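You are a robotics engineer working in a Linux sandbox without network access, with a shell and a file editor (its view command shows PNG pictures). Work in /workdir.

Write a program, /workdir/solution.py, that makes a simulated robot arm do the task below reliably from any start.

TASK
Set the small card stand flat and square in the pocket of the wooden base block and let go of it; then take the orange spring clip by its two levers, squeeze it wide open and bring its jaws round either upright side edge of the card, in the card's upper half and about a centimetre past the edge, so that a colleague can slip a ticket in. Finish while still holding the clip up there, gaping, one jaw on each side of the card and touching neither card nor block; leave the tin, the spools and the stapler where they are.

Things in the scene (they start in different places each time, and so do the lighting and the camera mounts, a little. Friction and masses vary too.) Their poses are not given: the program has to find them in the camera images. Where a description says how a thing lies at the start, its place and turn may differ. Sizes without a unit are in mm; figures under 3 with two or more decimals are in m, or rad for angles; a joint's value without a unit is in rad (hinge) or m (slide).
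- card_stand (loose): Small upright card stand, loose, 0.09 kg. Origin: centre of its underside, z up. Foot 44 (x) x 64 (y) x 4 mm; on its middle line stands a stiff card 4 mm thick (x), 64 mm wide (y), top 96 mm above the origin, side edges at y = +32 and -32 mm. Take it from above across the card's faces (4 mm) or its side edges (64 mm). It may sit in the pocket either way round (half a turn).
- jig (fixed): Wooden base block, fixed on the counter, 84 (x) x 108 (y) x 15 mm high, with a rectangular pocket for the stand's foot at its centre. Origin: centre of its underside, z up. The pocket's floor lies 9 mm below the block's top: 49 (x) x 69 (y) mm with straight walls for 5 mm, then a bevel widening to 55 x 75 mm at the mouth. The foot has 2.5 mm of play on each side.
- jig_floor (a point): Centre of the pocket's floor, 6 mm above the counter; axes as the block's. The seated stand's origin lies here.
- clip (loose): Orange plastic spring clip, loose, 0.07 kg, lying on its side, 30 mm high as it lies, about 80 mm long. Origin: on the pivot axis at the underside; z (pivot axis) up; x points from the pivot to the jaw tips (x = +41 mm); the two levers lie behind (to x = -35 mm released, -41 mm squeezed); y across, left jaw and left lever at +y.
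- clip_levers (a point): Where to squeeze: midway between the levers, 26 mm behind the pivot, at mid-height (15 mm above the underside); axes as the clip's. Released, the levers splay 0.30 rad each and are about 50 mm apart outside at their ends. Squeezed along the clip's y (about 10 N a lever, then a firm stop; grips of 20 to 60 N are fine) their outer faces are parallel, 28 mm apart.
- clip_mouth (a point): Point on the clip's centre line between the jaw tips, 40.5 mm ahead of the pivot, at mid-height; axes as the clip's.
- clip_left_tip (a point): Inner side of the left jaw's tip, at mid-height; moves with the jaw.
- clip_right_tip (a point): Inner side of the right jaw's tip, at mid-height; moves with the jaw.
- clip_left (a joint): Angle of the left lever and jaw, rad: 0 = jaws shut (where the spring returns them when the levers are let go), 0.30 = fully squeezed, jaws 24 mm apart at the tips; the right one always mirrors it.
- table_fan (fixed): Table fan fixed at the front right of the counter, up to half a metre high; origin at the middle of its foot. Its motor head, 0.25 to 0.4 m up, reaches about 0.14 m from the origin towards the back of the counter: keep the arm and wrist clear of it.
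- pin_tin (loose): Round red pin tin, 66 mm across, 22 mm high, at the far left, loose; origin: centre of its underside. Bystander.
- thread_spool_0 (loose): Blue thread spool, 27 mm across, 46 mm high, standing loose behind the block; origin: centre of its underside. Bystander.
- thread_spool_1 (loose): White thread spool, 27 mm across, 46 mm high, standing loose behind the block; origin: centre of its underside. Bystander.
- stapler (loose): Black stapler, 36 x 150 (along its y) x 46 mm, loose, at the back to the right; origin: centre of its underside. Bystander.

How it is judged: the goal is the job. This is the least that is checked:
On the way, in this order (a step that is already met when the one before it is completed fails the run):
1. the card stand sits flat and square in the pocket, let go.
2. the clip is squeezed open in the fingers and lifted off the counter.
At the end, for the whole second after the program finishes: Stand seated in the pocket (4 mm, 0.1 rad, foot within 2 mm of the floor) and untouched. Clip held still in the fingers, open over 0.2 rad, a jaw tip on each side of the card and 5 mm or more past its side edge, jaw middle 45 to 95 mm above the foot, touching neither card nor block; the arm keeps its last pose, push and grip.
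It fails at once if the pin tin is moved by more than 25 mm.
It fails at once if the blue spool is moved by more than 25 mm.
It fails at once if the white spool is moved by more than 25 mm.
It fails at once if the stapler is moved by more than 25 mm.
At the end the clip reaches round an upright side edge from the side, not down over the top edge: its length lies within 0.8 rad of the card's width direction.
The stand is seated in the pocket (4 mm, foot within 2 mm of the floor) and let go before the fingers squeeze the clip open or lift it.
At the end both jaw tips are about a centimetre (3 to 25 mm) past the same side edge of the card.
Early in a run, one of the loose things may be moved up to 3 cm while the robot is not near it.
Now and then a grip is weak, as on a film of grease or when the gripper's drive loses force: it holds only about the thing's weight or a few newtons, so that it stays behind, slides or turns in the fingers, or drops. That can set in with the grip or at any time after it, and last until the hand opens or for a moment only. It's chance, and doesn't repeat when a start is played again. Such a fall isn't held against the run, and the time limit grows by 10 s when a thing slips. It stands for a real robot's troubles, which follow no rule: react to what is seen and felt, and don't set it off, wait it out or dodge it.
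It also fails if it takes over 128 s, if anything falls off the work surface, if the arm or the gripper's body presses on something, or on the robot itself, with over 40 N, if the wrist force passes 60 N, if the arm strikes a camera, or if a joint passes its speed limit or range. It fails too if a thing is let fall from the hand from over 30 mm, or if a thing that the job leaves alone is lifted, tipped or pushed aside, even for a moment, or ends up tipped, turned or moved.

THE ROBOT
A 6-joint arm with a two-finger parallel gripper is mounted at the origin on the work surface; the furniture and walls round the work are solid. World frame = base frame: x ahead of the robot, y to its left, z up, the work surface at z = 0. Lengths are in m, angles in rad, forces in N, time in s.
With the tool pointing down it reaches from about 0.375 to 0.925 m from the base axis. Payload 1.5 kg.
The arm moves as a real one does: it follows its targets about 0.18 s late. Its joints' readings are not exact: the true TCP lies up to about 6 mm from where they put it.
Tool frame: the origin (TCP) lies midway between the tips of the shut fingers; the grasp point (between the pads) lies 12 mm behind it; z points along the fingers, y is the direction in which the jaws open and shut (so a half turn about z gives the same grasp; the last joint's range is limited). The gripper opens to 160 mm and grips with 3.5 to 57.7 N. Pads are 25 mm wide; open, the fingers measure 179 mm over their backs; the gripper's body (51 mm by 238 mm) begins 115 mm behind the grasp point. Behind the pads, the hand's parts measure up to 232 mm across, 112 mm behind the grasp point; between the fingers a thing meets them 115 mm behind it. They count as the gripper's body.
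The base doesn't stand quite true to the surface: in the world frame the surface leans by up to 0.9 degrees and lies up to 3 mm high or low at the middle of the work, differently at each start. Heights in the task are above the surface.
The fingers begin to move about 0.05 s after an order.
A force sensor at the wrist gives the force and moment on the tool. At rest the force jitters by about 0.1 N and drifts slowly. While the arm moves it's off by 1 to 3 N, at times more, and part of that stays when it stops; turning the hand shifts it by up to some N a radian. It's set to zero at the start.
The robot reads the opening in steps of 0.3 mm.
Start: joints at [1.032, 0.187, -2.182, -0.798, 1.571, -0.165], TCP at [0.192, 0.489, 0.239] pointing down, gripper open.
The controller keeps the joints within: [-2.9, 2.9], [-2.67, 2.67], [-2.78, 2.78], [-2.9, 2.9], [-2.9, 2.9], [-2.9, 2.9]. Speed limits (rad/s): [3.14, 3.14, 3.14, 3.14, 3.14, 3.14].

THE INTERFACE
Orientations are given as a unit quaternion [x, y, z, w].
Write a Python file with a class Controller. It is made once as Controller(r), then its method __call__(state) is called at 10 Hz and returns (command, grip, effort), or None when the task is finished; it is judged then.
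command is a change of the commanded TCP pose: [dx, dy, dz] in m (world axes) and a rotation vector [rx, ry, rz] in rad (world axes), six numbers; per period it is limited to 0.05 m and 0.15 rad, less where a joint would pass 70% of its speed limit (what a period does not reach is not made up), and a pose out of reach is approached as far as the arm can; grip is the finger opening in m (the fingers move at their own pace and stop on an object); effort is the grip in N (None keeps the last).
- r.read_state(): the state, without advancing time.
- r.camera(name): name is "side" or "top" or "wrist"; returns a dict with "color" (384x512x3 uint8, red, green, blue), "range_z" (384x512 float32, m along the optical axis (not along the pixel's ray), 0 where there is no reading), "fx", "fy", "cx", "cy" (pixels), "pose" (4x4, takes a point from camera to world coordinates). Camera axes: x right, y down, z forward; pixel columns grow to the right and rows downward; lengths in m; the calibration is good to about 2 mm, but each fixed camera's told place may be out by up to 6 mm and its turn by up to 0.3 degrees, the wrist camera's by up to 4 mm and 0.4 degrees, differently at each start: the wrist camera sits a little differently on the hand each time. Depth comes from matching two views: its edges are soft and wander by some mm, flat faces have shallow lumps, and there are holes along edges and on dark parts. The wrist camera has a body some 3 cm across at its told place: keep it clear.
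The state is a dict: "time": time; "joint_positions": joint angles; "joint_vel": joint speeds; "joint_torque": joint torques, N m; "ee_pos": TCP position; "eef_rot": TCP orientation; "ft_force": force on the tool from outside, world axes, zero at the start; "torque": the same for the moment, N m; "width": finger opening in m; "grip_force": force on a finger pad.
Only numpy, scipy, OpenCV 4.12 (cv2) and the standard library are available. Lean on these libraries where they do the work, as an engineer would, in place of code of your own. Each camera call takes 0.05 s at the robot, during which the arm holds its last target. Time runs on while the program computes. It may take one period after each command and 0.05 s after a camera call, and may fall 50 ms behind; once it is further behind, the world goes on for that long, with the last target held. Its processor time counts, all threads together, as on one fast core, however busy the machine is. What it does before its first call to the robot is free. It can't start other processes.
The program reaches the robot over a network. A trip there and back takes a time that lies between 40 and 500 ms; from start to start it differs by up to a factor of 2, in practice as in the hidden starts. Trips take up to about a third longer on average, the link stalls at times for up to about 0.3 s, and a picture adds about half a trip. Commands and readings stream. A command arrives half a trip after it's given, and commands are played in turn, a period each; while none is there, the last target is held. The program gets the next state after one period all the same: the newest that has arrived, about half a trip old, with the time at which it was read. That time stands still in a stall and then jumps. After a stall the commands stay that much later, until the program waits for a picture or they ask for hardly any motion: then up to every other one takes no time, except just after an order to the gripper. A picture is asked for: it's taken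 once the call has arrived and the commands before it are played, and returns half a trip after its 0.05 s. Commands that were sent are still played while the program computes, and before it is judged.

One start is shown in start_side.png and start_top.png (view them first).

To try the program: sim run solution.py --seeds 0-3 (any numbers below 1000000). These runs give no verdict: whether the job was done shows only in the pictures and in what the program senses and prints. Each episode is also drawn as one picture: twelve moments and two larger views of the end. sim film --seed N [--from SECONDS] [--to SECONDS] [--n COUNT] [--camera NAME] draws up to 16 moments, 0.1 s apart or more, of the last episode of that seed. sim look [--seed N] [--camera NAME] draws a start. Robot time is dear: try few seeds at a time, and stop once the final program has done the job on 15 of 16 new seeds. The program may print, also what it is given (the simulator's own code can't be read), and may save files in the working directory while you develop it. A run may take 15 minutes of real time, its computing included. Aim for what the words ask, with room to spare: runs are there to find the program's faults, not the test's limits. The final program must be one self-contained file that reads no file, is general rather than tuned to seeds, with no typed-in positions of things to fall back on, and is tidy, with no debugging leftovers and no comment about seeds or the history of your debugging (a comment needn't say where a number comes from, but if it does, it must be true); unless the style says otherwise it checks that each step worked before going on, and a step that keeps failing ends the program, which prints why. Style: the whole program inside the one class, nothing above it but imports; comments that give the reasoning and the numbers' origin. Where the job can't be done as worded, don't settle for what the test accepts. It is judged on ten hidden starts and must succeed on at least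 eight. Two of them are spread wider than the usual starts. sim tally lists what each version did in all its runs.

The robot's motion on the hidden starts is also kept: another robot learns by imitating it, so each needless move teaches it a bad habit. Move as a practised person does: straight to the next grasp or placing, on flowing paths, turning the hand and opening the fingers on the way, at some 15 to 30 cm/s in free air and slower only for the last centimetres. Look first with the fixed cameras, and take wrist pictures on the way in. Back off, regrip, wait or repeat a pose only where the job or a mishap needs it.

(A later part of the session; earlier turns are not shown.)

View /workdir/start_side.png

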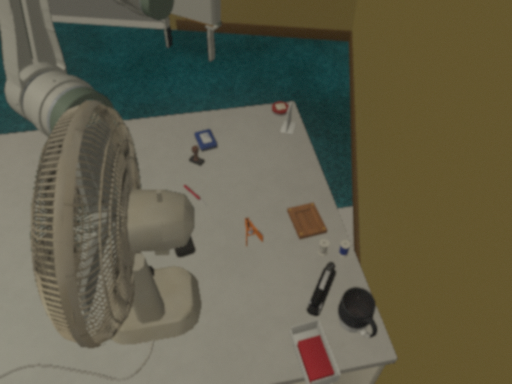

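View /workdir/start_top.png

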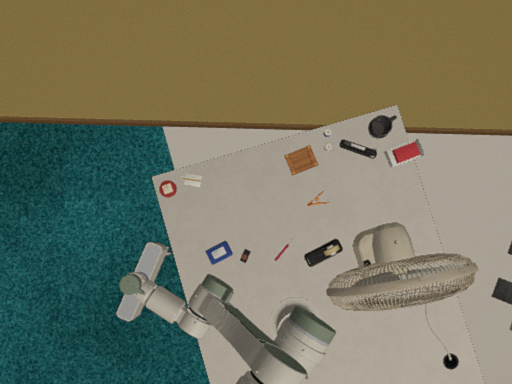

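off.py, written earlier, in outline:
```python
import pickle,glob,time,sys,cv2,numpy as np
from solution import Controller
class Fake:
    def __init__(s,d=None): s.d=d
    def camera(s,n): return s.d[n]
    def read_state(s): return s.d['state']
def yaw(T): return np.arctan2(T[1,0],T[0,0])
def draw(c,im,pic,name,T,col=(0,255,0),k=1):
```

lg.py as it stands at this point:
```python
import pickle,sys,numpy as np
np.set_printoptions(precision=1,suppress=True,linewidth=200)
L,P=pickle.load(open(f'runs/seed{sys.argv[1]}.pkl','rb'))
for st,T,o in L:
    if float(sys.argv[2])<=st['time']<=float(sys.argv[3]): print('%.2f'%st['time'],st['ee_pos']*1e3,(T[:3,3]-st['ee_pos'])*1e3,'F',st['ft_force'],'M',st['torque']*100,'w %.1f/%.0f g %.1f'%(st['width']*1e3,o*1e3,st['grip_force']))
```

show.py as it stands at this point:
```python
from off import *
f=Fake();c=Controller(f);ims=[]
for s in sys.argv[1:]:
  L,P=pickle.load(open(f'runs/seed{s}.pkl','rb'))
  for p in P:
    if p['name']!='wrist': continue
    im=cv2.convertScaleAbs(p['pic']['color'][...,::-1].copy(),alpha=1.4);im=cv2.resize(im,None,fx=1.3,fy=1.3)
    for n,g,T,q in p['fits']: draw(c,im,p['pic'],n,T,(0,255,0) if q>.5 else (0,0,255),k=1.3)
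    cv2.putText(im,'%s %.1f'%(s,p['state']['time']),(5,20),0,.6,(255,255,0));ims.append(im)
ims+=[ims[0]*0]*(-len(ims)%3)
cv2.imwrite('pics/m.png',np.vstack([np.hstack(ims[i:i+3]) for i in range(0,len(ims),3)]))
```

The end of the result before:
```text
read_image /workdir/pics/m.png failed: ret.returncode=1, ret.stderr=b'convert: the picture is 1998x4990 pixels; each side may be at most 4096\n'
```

```bash
cd /workdir; cat > show.py <<'E'
from off import *
f=Fake();c=Controller(f);ims=[]
for a in sys.argv[1:]:
  s,*ts=a.split(':')
  L,P=pickle.load(open(f'runs/seed{s}.pkl','rb'))
  for p in P:
    if p['name']!='wrist' or (ts and min(abs(p['state']['time']-float(t)) for t in ts)>.25): continue
    k=1.3
    im=cv2.convertScaleAbs(p['pic']['color'][...,::-1].copy(),alpha=1.4);im=cv2.resize(im,None,fx=k,fy=k)
    for n,g,T,q in p['fits']: draw(c,im,p['pic'],n,T,(0,255,0) if q>.5 else (255,0,255),k=k)
    cv2.putText(im,'%s %.1f'%(s,p['state']['time']),(5,20),0,.6,(255,255,0));ims.append(im)
ims+=[ims[0]*0]*(-len(ims)%3)
cv2.imwrite('pics/m.png',np.vstack([np.hstack(ims[i:i+3]) for i in range(0,len(ims),3)]))
E
python3 show.py 0:17.5:19:35.9:37.6 1:24.2:28.6:31.5:36.5:38.1; python3 lg.py 1 9.5 13; python3 lg.py 1 25 28
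```

View /workdir/pics/m.png

View /workdir/pics/film_28_1.png

```text
9.57 [569.3 298.2 152.2] [ -0.3   0.4 -23. ] F [-0.1 -0.1 -0.1] M [-2.4  1.4 -0.8] w 45.9/46 g 0.0
9.67 [569.4 298.3 152.3] [ -0.7   0.2 -34.5] F [-0.1  0.1 -0.3] M [-3.  -0.6  0.5] w 45.9/46 g 0.0
9.76 [569.4 298.4 152.3] [ -0.9   0.1 -44.2] F [-0.2  0.  -0.1] M [-3.5  3.   0.4] w 45.9/46 g 0.0
9.86 [569.6 298.6 152.1] [ -1.2  -0.1 -51.9] F [-0.3 -0.   0.2] M [-3.2  2.6 -0.3] w 45.9/46 g 0.0
9.97 [571.  299.1 149. ] [ -2.7  -0.6 -56.2] F [-0.1  0.   0.3] M [-1.5 -1.7 -0.3] w 45.9/46 g 0.0
10.07 [569.9 298.8 139.9] [ -1.6  -0.3 -54.4] F [0.6 0.1 0.2] M [-1.4  1.3  0.7] w 45.9/46 g 0.0
10.16 [568.8 298.3 129. ] [ -0.5   0.3 -49.1] F [-0.4 -0.4  0.5] M [-3.1  0.8 -0.3] w 45.9/46 g 0.0
10.26 [567.9 298.1 117.5] [  0.3   0.5 -39.4] F [ 0.5 -0.3  0.4] M [-3.2  0.5  1.7] w 45.9/46 g 0.0
10.37 [567.9 298.1 107.4] [  0.4   0.4 -29.2] F [ 0.1 -0.4 -0.1] M [-5.2  1.   0.5] w 45.9/46 g 0.0
10.47 [568.1 298.3  99.8] [  0.2   0.2 -21.7] F [ 0.1 -0.2 -0.2] M [-2.8 -0.6 -0.5] w 45.9/0 g 0.0
10.56 [568.3 298.4  93.2] [ -0.    0.2 -15.1] F [-0.2 -0.6 -1. ] M [-4.9  1.5 -0.5] w 45.9/0 g 0.0
10.66 [568.1 298.3  86.2] [ 0.2  0.2 -8. ] F [-0.5 -0.2 -0.3] M [-2.6 -0.2 -0.6] w 45.9/0 g 0.0
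10.77 [567.6 298.1  80.3] [ 0.6  0.4 -2.2] F [-0.4 -0.  -1. ] M [-2.8  1.4  0.5] w 45.9/0 g 0.0
10.87 [567.8 298.2  78.3] [ 0.5  0.4 -0.2] F [-0.4  0.1 -0.6] M [-3.3  0.6 -0.4] w 45.2/0 g 0.0
10.97 [568.3 298.4  78.3] [-0.   0.1 -0.2] F [0.1 0.1 0. ] M [-3.2  0.6 -0.4] w 30.4/0 g 0.0
11.06 [568.4 298.4  78.4] [-0.2  0.1 -0.3] F [ 0.   0.  -0.3] M [-4.4  0.5  1.5] w 12.5/0 g 0.0
11.16 [568.2 298.3  78.1] [0.1 0.2 1.4] F [ 0.4 -0.7 -1.4] M [-13.8  -1.9  -0.1] w 5.0/0 g 16.0
11.27 [568.1 298.4  78. ] [0.2 0.2 5.7] F [-0.1 -0.6 -0.2] M [-7.2  0.9  0.5] w 5.0/0 g 16.0
11.35 [568.1 298.4  78. ] [ 0.1  0.1 14.1] F [-0.2 -0.4  0.5] M [-10.6   7.8  -0.1] w 5.0/0 g 9.6
11.47 [568.2 298.4  77.9] [ 0.   0.1 25.3] F [ 0.2 -0.3  0.3] M [-5.6 -0.5 -2. ] w 5.0/0 g 5.7
11.57 [568.2 298.4  77.8] [-2.  -2.3 36.3] F [-0.  -0.3 -0. ] M [-4.7 -2.2  0.6] w 5.0/0 g 5.6
11.67 [568.1 298.4  77.9] [-7.9 -9.  43.9] F [ 0.3 -0.4 -0.4] M [-3.2 -7.5 -1.1] w 5.0/0 g 5.6
11.76 [567.2 298.   78.2] [-18.7 -21.7  46.3] F [ 0.2 -0.3 -1.5] M [-6.  -0.5  1. ] w 5.0/0 g 5.6
11.87 [566.7 297.8  82.9] [-33.7 -38.9  41.2] F [-0.6 -0.2 -1. ] M [-5.9 -1.8 -0.4] w 5.0/0 g 5.6
11.96 [566.6 297.9  90.6] [-51.  -58.4  31.7] F [ 0.4 -0.4 -0.9] M [-3.3  0.7 -0.4] w 5.0/0 g 5.6
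12.06 [567.2 298.  102.2] [-51.6 -58.6  20. ] F [ 0.5  0.2 -0.3] M [-5.5 -0.8  0.3] w 2.0/46 g 0.0
12.72 [517.1 240.7 123.9] [-1.4 -1.3 -1.7] F [-0.4 -0.2  0.6] M [-4.6  1.1 -0.3] w 0.5/46 g 0.0
12.81 [516.8 240.2 123.6] [-1.1 -0.8 -1.4] F [-0.2  0.3 -0.4] M [-5.2  1.9 -0.3] w 0.5/46 g 0.0
12.91 [516.4 240.1 123.3] [ 0.6  1.  -0.2] F [ 0.3  0.2 -0.3] M [-3.3 -0.3  0.5] w 0.5/46 g 0.0
25.00 [ 547.5 -232.5   78.9] [  5.7 -27.  -47. ] F [1.  1.  0.3] M [64.8 11.3 -0.9] w 70.0/70 g 0.0
25.11 [ 548.9 -238.7   71.1] [  4.6 -22.5 -44.8] F [1. 1. 1.] M [65.  13.6 -1.6] w 70.0/70 g 0.0
25.21 [ 549.8 -245.7   61.6] [  3.8 -16.  -37.1] F [0.3 0.6 0.2] M [65.1 12.6 -2. ] w 70.0/70 g 0.0
25.31 [ 550.7 -251.4   52.5] [  3.  -10.4 -28.1] F [ 0.6  0.1 -0.2] M [63.8 13.  -2.2] w 70.0/70 g 0.0
25.40 [ 551.5 -254.7   45.6] [  2.1  -7.1 -21.1] F [0.1 0.6 0.1] M [65.2 12.4 -0.7] w 70.0/0 g 0.0
25.50 [ 552.3 -257.1   38.9] [  1.3  -4.6 -14.4] F [ 0.2  0.6 -0.9] M [65.  13.2 -0.8] w 70.0/0 g 0.0
25.61 [ 552.8 -259.4   31.8] [ 0.8 -2.4 -7.3] F [ 0.5  1.  -0.2] M [65.2 13.  -1.9] w 70.0/0 g 0.0
25.70 [ 552.9 -260.8   26.9] [ 0.8 -1.  -2.5] F [ 0.9  0.5 -1.1] M [67.6 14.4 -1.8] w 70.0/0 g 0.0
25.80 [ 553.  -261.6   24.7] [ 0.6 -0.2 -0.2] F [ 0.2  0.9 -0.6] M [67.7 14.2 -1. ] w 69.8/0 g 0.0
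25.91 [ 553.5 -261.9   24.6] [ 0.1  0.1 -0.1] F [ 0.5  1.1 -0.5] M [65.4 12.1 -0.9] w 54.5/0 g 0.0
25.99 [ 553.7 -262.5   25.4] [-0.   0.7 -0.9] F [-0.2  0.3  2.4] M [25.2 18.9 -6.3] w 38.2/0 g 8.5
26.11 [ 554.1 -262.8   26. ] [-0.5  1.  -0.1] F [0.1 0.6 3.6] M [ 9.8 14.2 -3. ] w 28.9/0 g 35.4
26.20 [ 554.  -262.8   25.9] [-0.4  1.1  4.3] F [0.1 0.9 4.5] M [-1.  13.  -3.1] w 28.9/0 g 35.4
26.30 [ 554.1 -262.9   25.9] [-0.5  1.1 12.9] F [0.1 0.8 5.7] M [-14.   12.2  -3.4] w 28.9/0 g 35.4
26.41 [ 554.1 -262.8   25.8] [-0.3  1.4 24.2] F [0.2 0.8 5.8] M [-17.6  11.5  -2. ] w 28.9/0 g 35.4
26.50 [ 554.1 -262.8   25.8] [ 1.3  4.7 35.5] F [0.1 0.9 5.8] M [-16.5  11.9  -3.6] w 28.9/0 g 35.4
26.61 [ 554.1 -262.9   25.9] [ 5.1 13.9 43.9] F [0.  0.7 5.4] M [-16.4  10.1  -2.4] w 28.9/0 g 35.4
26.70 [ 553.9 -262.4   26. ] [11.2 30.8 48.4] F [ 0.6 -0.4  1.6] M [14.2  0.8  3.8] w 28.9/0 g 35.4
26.81 [ 552.4 -260.7   28.2] [17.8 52.3 48.4] F [-0.3  0.7 -1.9] M [80.5 18.6 -3.6] w 28.9/0 g 35.3
26.90 [ 552.6 -261.3   36.7] [19.5 78.8 41. ] F [-0.6  1.2  0.1] M [71.3 14.4 -2.8] w 28.9/0 g 35.3
27.01 [ 553.5 -261.5   49.4] [ 16.3 105.2  29.5] F [ 0.2  0.5 -0.3] M [66.2 13.7 -1. ] w 28.9/0 g 35.3
27.10 [ 555.3 -258.4   59.6] [  8.8 128.1  20.5] F [-0.5 -0.4 -0.5] M [64.2 14.1 -2.5] w 28.9/0 g 35.3
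27.21 [ 559.5 -248.3   68.8] [ -3.4 143.3  12.6] F [ 0.5 -0.5 -0.1] M [56.2 15.7 -3. ] w 28.9/0 g 35.3
27.31 [ 565.  -230.7   73.6] [-19.2 150.2   9.1] F [ 0.2 -0.3  0.1] M [62.9 12.3 -0. ] w 28.9/0 g 35.3
27.40 [ 569.2 -210.5   76.2] [-36.5 152.7   7.6] F [ 0.8  0.7 -0.2] M [63.9 12.9  0.3] w 28.9/0 g 35.3
27.51 [ 571.1 -183.1   78. ] [-55.2 145.4   7. ] F [1.1 0.1 0.4] M [66.7 16.2  1. ] w 28.9/0 g 35.3
27.61 [ 569.  -157.    78.9] [-70.2 135.    7. ] F [1.4 1.7 0.2] M [67.3 16.6  0.5] w 28.9/0 g 35.3
27.71 [ 563.6 -131.    79.9] [-79.1 119.4   6.7] F [ 0.5  0.8 -0.3] M [67.9 19.5  0. ] w 28.9/0 g 35.3
27.80 [ 556.6 -107.8   81.1] [-79.6 101.    5.8] F [-0.8 -0.4 -1. ] M [67.1 19.6  1. ] w 28.9/0 g 35.3
27.90 [546.7 -83.4  82.5] [-72.3  78.    4.5] F [ 0.7  0.6 -1.1] M [67.9 22.7  1.3] w 28.9/0 g 35.3
```

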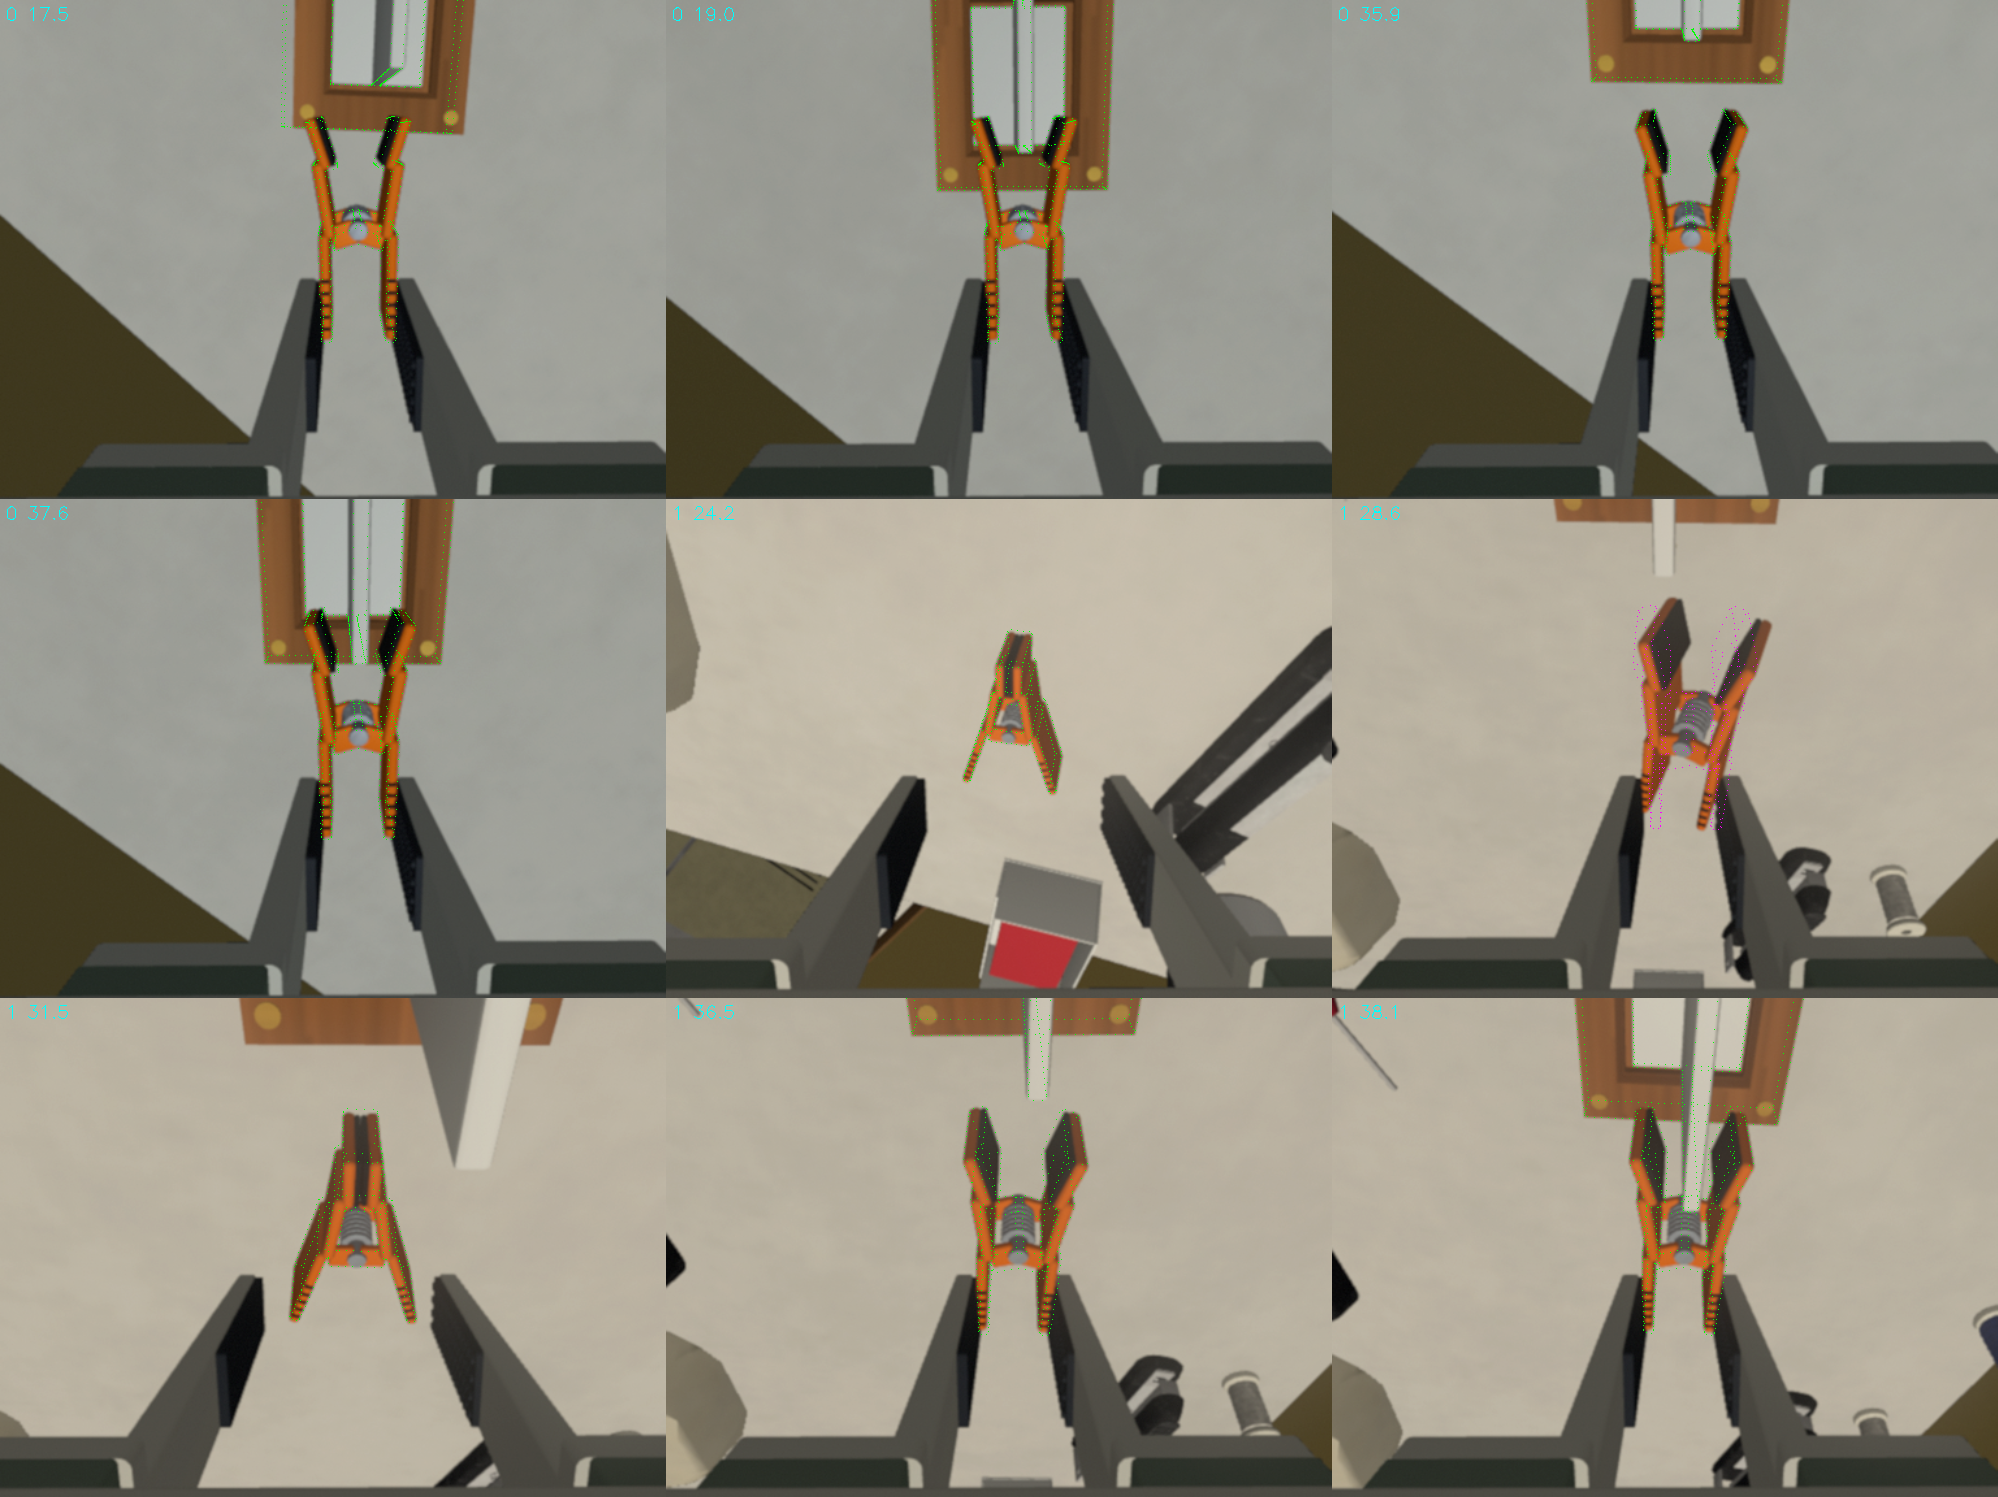

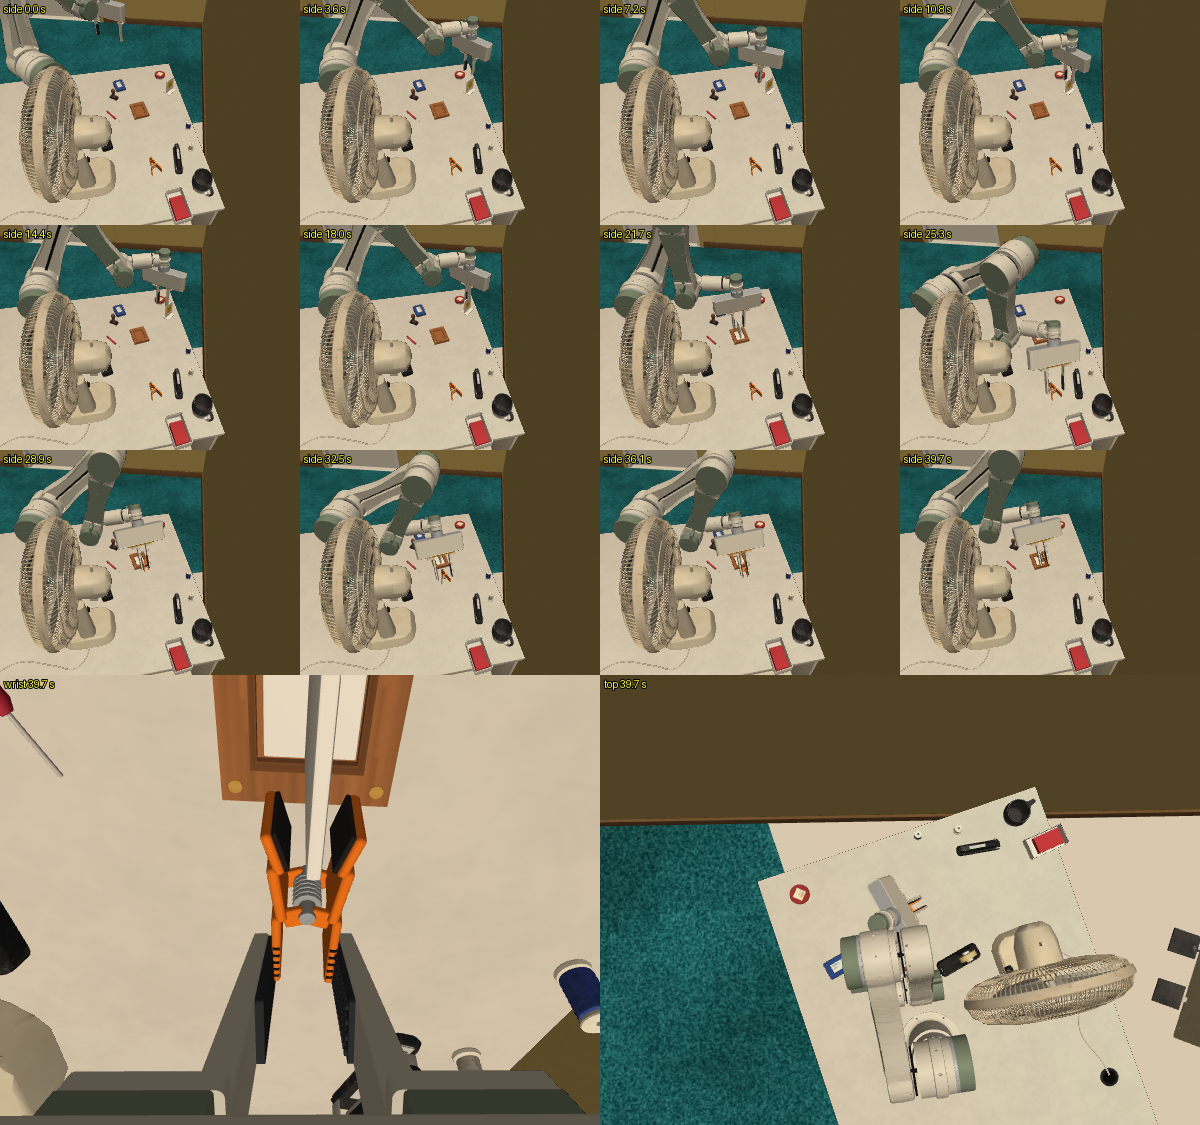

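```bash
cd /workdir; python3 lg.py 1 5.2 6.5; echo; python3 lg.py 1 16.4 18.2; sim tally; sim film --seed 1 --from 10.8 --to 12.3 --n 12 --camera wrist
```

```text
5.28 [571.6 297.5  78.4] [-0.   0.1 -0.3] F [0.2 0.2 0.2] M [-3.1  1.   1.3] w 30.4/0 g 0.0
5.37 [571.6 297.5  78.5] [-0.1  0.  -0.3] F [-0.   0.3  0.3] M [-3.3  0.9  0.4] w 12.5/0 g 0.0
5.47 [571.5 297.2  78.2] [0.  0.3 1.4] F [-0.1 -0.7 -0.7] M [-14.9  -0.9  -0. ] w 5.0/0 g 16.0
5.58 [571.5 297.3  78.1] [0.  0.3 5.7] F [-0.4 -0.4  0.3] M [-9.4  4.  -0.6] w 5.0/0 g 16.0
5.67 [571.5 297.3  78.1] [ 0.   0.3 14.2] F [-0.4 -0.2  0.4] M [-6.  -1.4 -0.5] w 5.0/0 g 4.8
5.77 [571.5 297.3  77.9] [-0.   0.1 25.5] F [-0.4  0.1  0.2] M [-7.7 -2.9  1.1] w 5.0/0 g 4.2
5.88 [571.5 297.3  77.9] [-2.2 -2.2 36.4] F [-0.2 -0.2  0.2] M [-5.1 -6.6  0.3] w 5.0/0 g 4.2
5.97 [571.5 297.3  77.9] [-8.4 -8.9 43.9] F [-0.1  0.1  0.1] M [-4.6 -9.4  0.8] w 5.0/0 g 4.2
6.08 [570.4 296.9  78.5] [-19.4 -21.6  46.1] F [-0.1 -0.5 -0.9] M [-5.6 -2.4  0.8] w 5.0/0 g 4.2
6.17 [570.1 296.6  83. ] [-34.8 -38.7  41.1] F [-0.4 -0.2 -1.2] M [-8.  -5.3 -0.6] w 5.0/0 g 4.2
6.26 [569.8 296.7  89.8] [-52.2 -58.1  32.4] F [-0.3  0.6 -0.9] M [-4.8 -0.4  0.5] w 5.0/0 g 4.2
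6.37 [570.4 296.7 102.2] [-52.8 -58.2  20. ] F [-0.6  0.3 -1.3] M [-3.1  0.2 -0.5] w 2.0/46 g 0.0

16.43 [564.6 299.4  85.6] [ 0.2  0.3 -7.4] F [ 0.2 -0.4 -0.4] M [-3.6  0.5  0.9] w 45.9/0 g 0.0
16.52 [564.2 299.2  80.3] [ 0.7  0.5 -2.1] F [-0.5 -0.1 -1.3] M [-2.9  0.9  1.2] w 45.9/0 g 0.0
16.62 [564.4 299.3  78.3] [ 0.5  0.4 -0.1] F [-0.2  0.1 -0.4] M [-4.3  1.4  0.1] w 45.2/0 g 0.0
16.73 [564.9 299.5  78.4] [-0.   0.1 -0.2] F [-0.4  0.3  0. ] M [-3.5  1.9  1.5] w 30.4/0 g 0.0
16.82 [565.  299.5  78.4] [-0.2  0.1 -0.3] F [-0.4 -0.2 -0.1] M [-4.1  0.8  0.2] w 10.8/0 g 0.0
16.93 [564.7 299.4  78. ] [0.2 0.2 1.5] F [ 0.1 -0.7 -1.2] M [-12.2  -1.6  -0.1] w 5.0/0 g 16.0
17.02 [564.7 299.4  78. ] [0.2 0.2 5.7] F [-0.5 -0.6  0.1] M [-6.2  2.3 -0.2] w 5.0/0 g 16.0
17.12 [564.8 299.5  78.1] [ 0.1  0.1 14. ] F [-0.7 -0.6  1. ] M [-12.3  15.5   0.1] w 5.0/0 g 16.0
17.23 [564.8 299.5  78. ] [ 0.1  0.1 25.2] F [-1.1 -0.4  1.3] M [-11.9  16.5   1.1] w 5.0/0 g 16.0
17.32 [564.8 299.5  78. ] [-1.9 -2.1 36.1] F [-1.5 -0.6  2.3] M [-18.1  28.8   1.8] w 5.0/0 g 16.0
17.42 [564.8 299.5  78.1] [-7.7 -8.8 43.7] F [-1.4 -0.4  2.3] M [-17.9  29.1   1.5] w 5.0/0 g 16.0
17.52 [563.8 299.1  78.2] [-18.1 -21.6  46.3] F [ 0.1 -0.2 -1.7] M [-5.8  0.4  0. ] w 5.0/0 g 16.0
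17.62 [562.9 298.8  82.5] [-32.4 -38.8  41.7] F [-0.7  0.2 -1.6] M [-4.6  1.4  1. ] w 5.0/0 g 16.0
17.71 [563.  298.9  89.5] [-49.4 -58.5  32.8] F [ 0.3  0.9 -2.4] M [-4.1  2.3  0.8] w 5.0/0 g 16.0
17.82 [563.7 299.  101.9] [-67.1 -78.3  18.4] F [ 0.3  0.2 -2. ] M [-1.8 -2.9  0.8] w 5.0/0 g 16.0
17.93 [562.6 297.6 114.7] [-83.1 -96.6   3.7] F [ 0.9  1.4 -0.2] M [ 6.7 -4.4 -2.2] w 5.0/0 g 16.0
18.02 [557.2 291.  121.6] [ -94.7 -109.6   -5.2] F [ 0.7  1.2 -0.3] M [ 4.4 -6.7 -1.8] w 5.0/0 g 16.0
18.12 [545.3 277.3 124.9] [ -99.8 -115.5  -10.5] F [ 0.6  0.7 -0.2] M [-0.2 -3.4 -2.1] w 5.0/0 g 16.0
version 1, cap.py: 2 runs, on seeds 0-1; peak wrist force 0 N, highest fall 0 mm, largest shift of a thing to be left alone 0 mm
version 2, tour.py: 1 runs, on seeds 1; peak wrist force 1 N, highest fall 0 mm, largest shift of a thing to be left alone 0 mm
version 3, tour.py: 1 runs, on seeds 6; peak wrist force 2 N, highest fall 0 mm, largest shift of a thing to be left alone 0 mm
version 4, cap.py: 20 runs, on seeds 8-27; peak wrist force 0 N, highest fall 0 mm, largest shift of a thing to be left alone 0 mm
version 5, dev.py: 2 runs, on seeds 0-1; peak wrist force 7 N, highest fall 0 mm, largest shift of a thing to be left alone 0 mm
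version 6, dev.py: 2 runs, on seeds 0-1; peak wrist force 9 N, highest fall 0 mm, largest shift of a thing to be left alone 0 mm
The program as it stands hasn't run.
picture: /workdir/pics/part_0_1.png
```

View /workdir/pics/part_0_1.png

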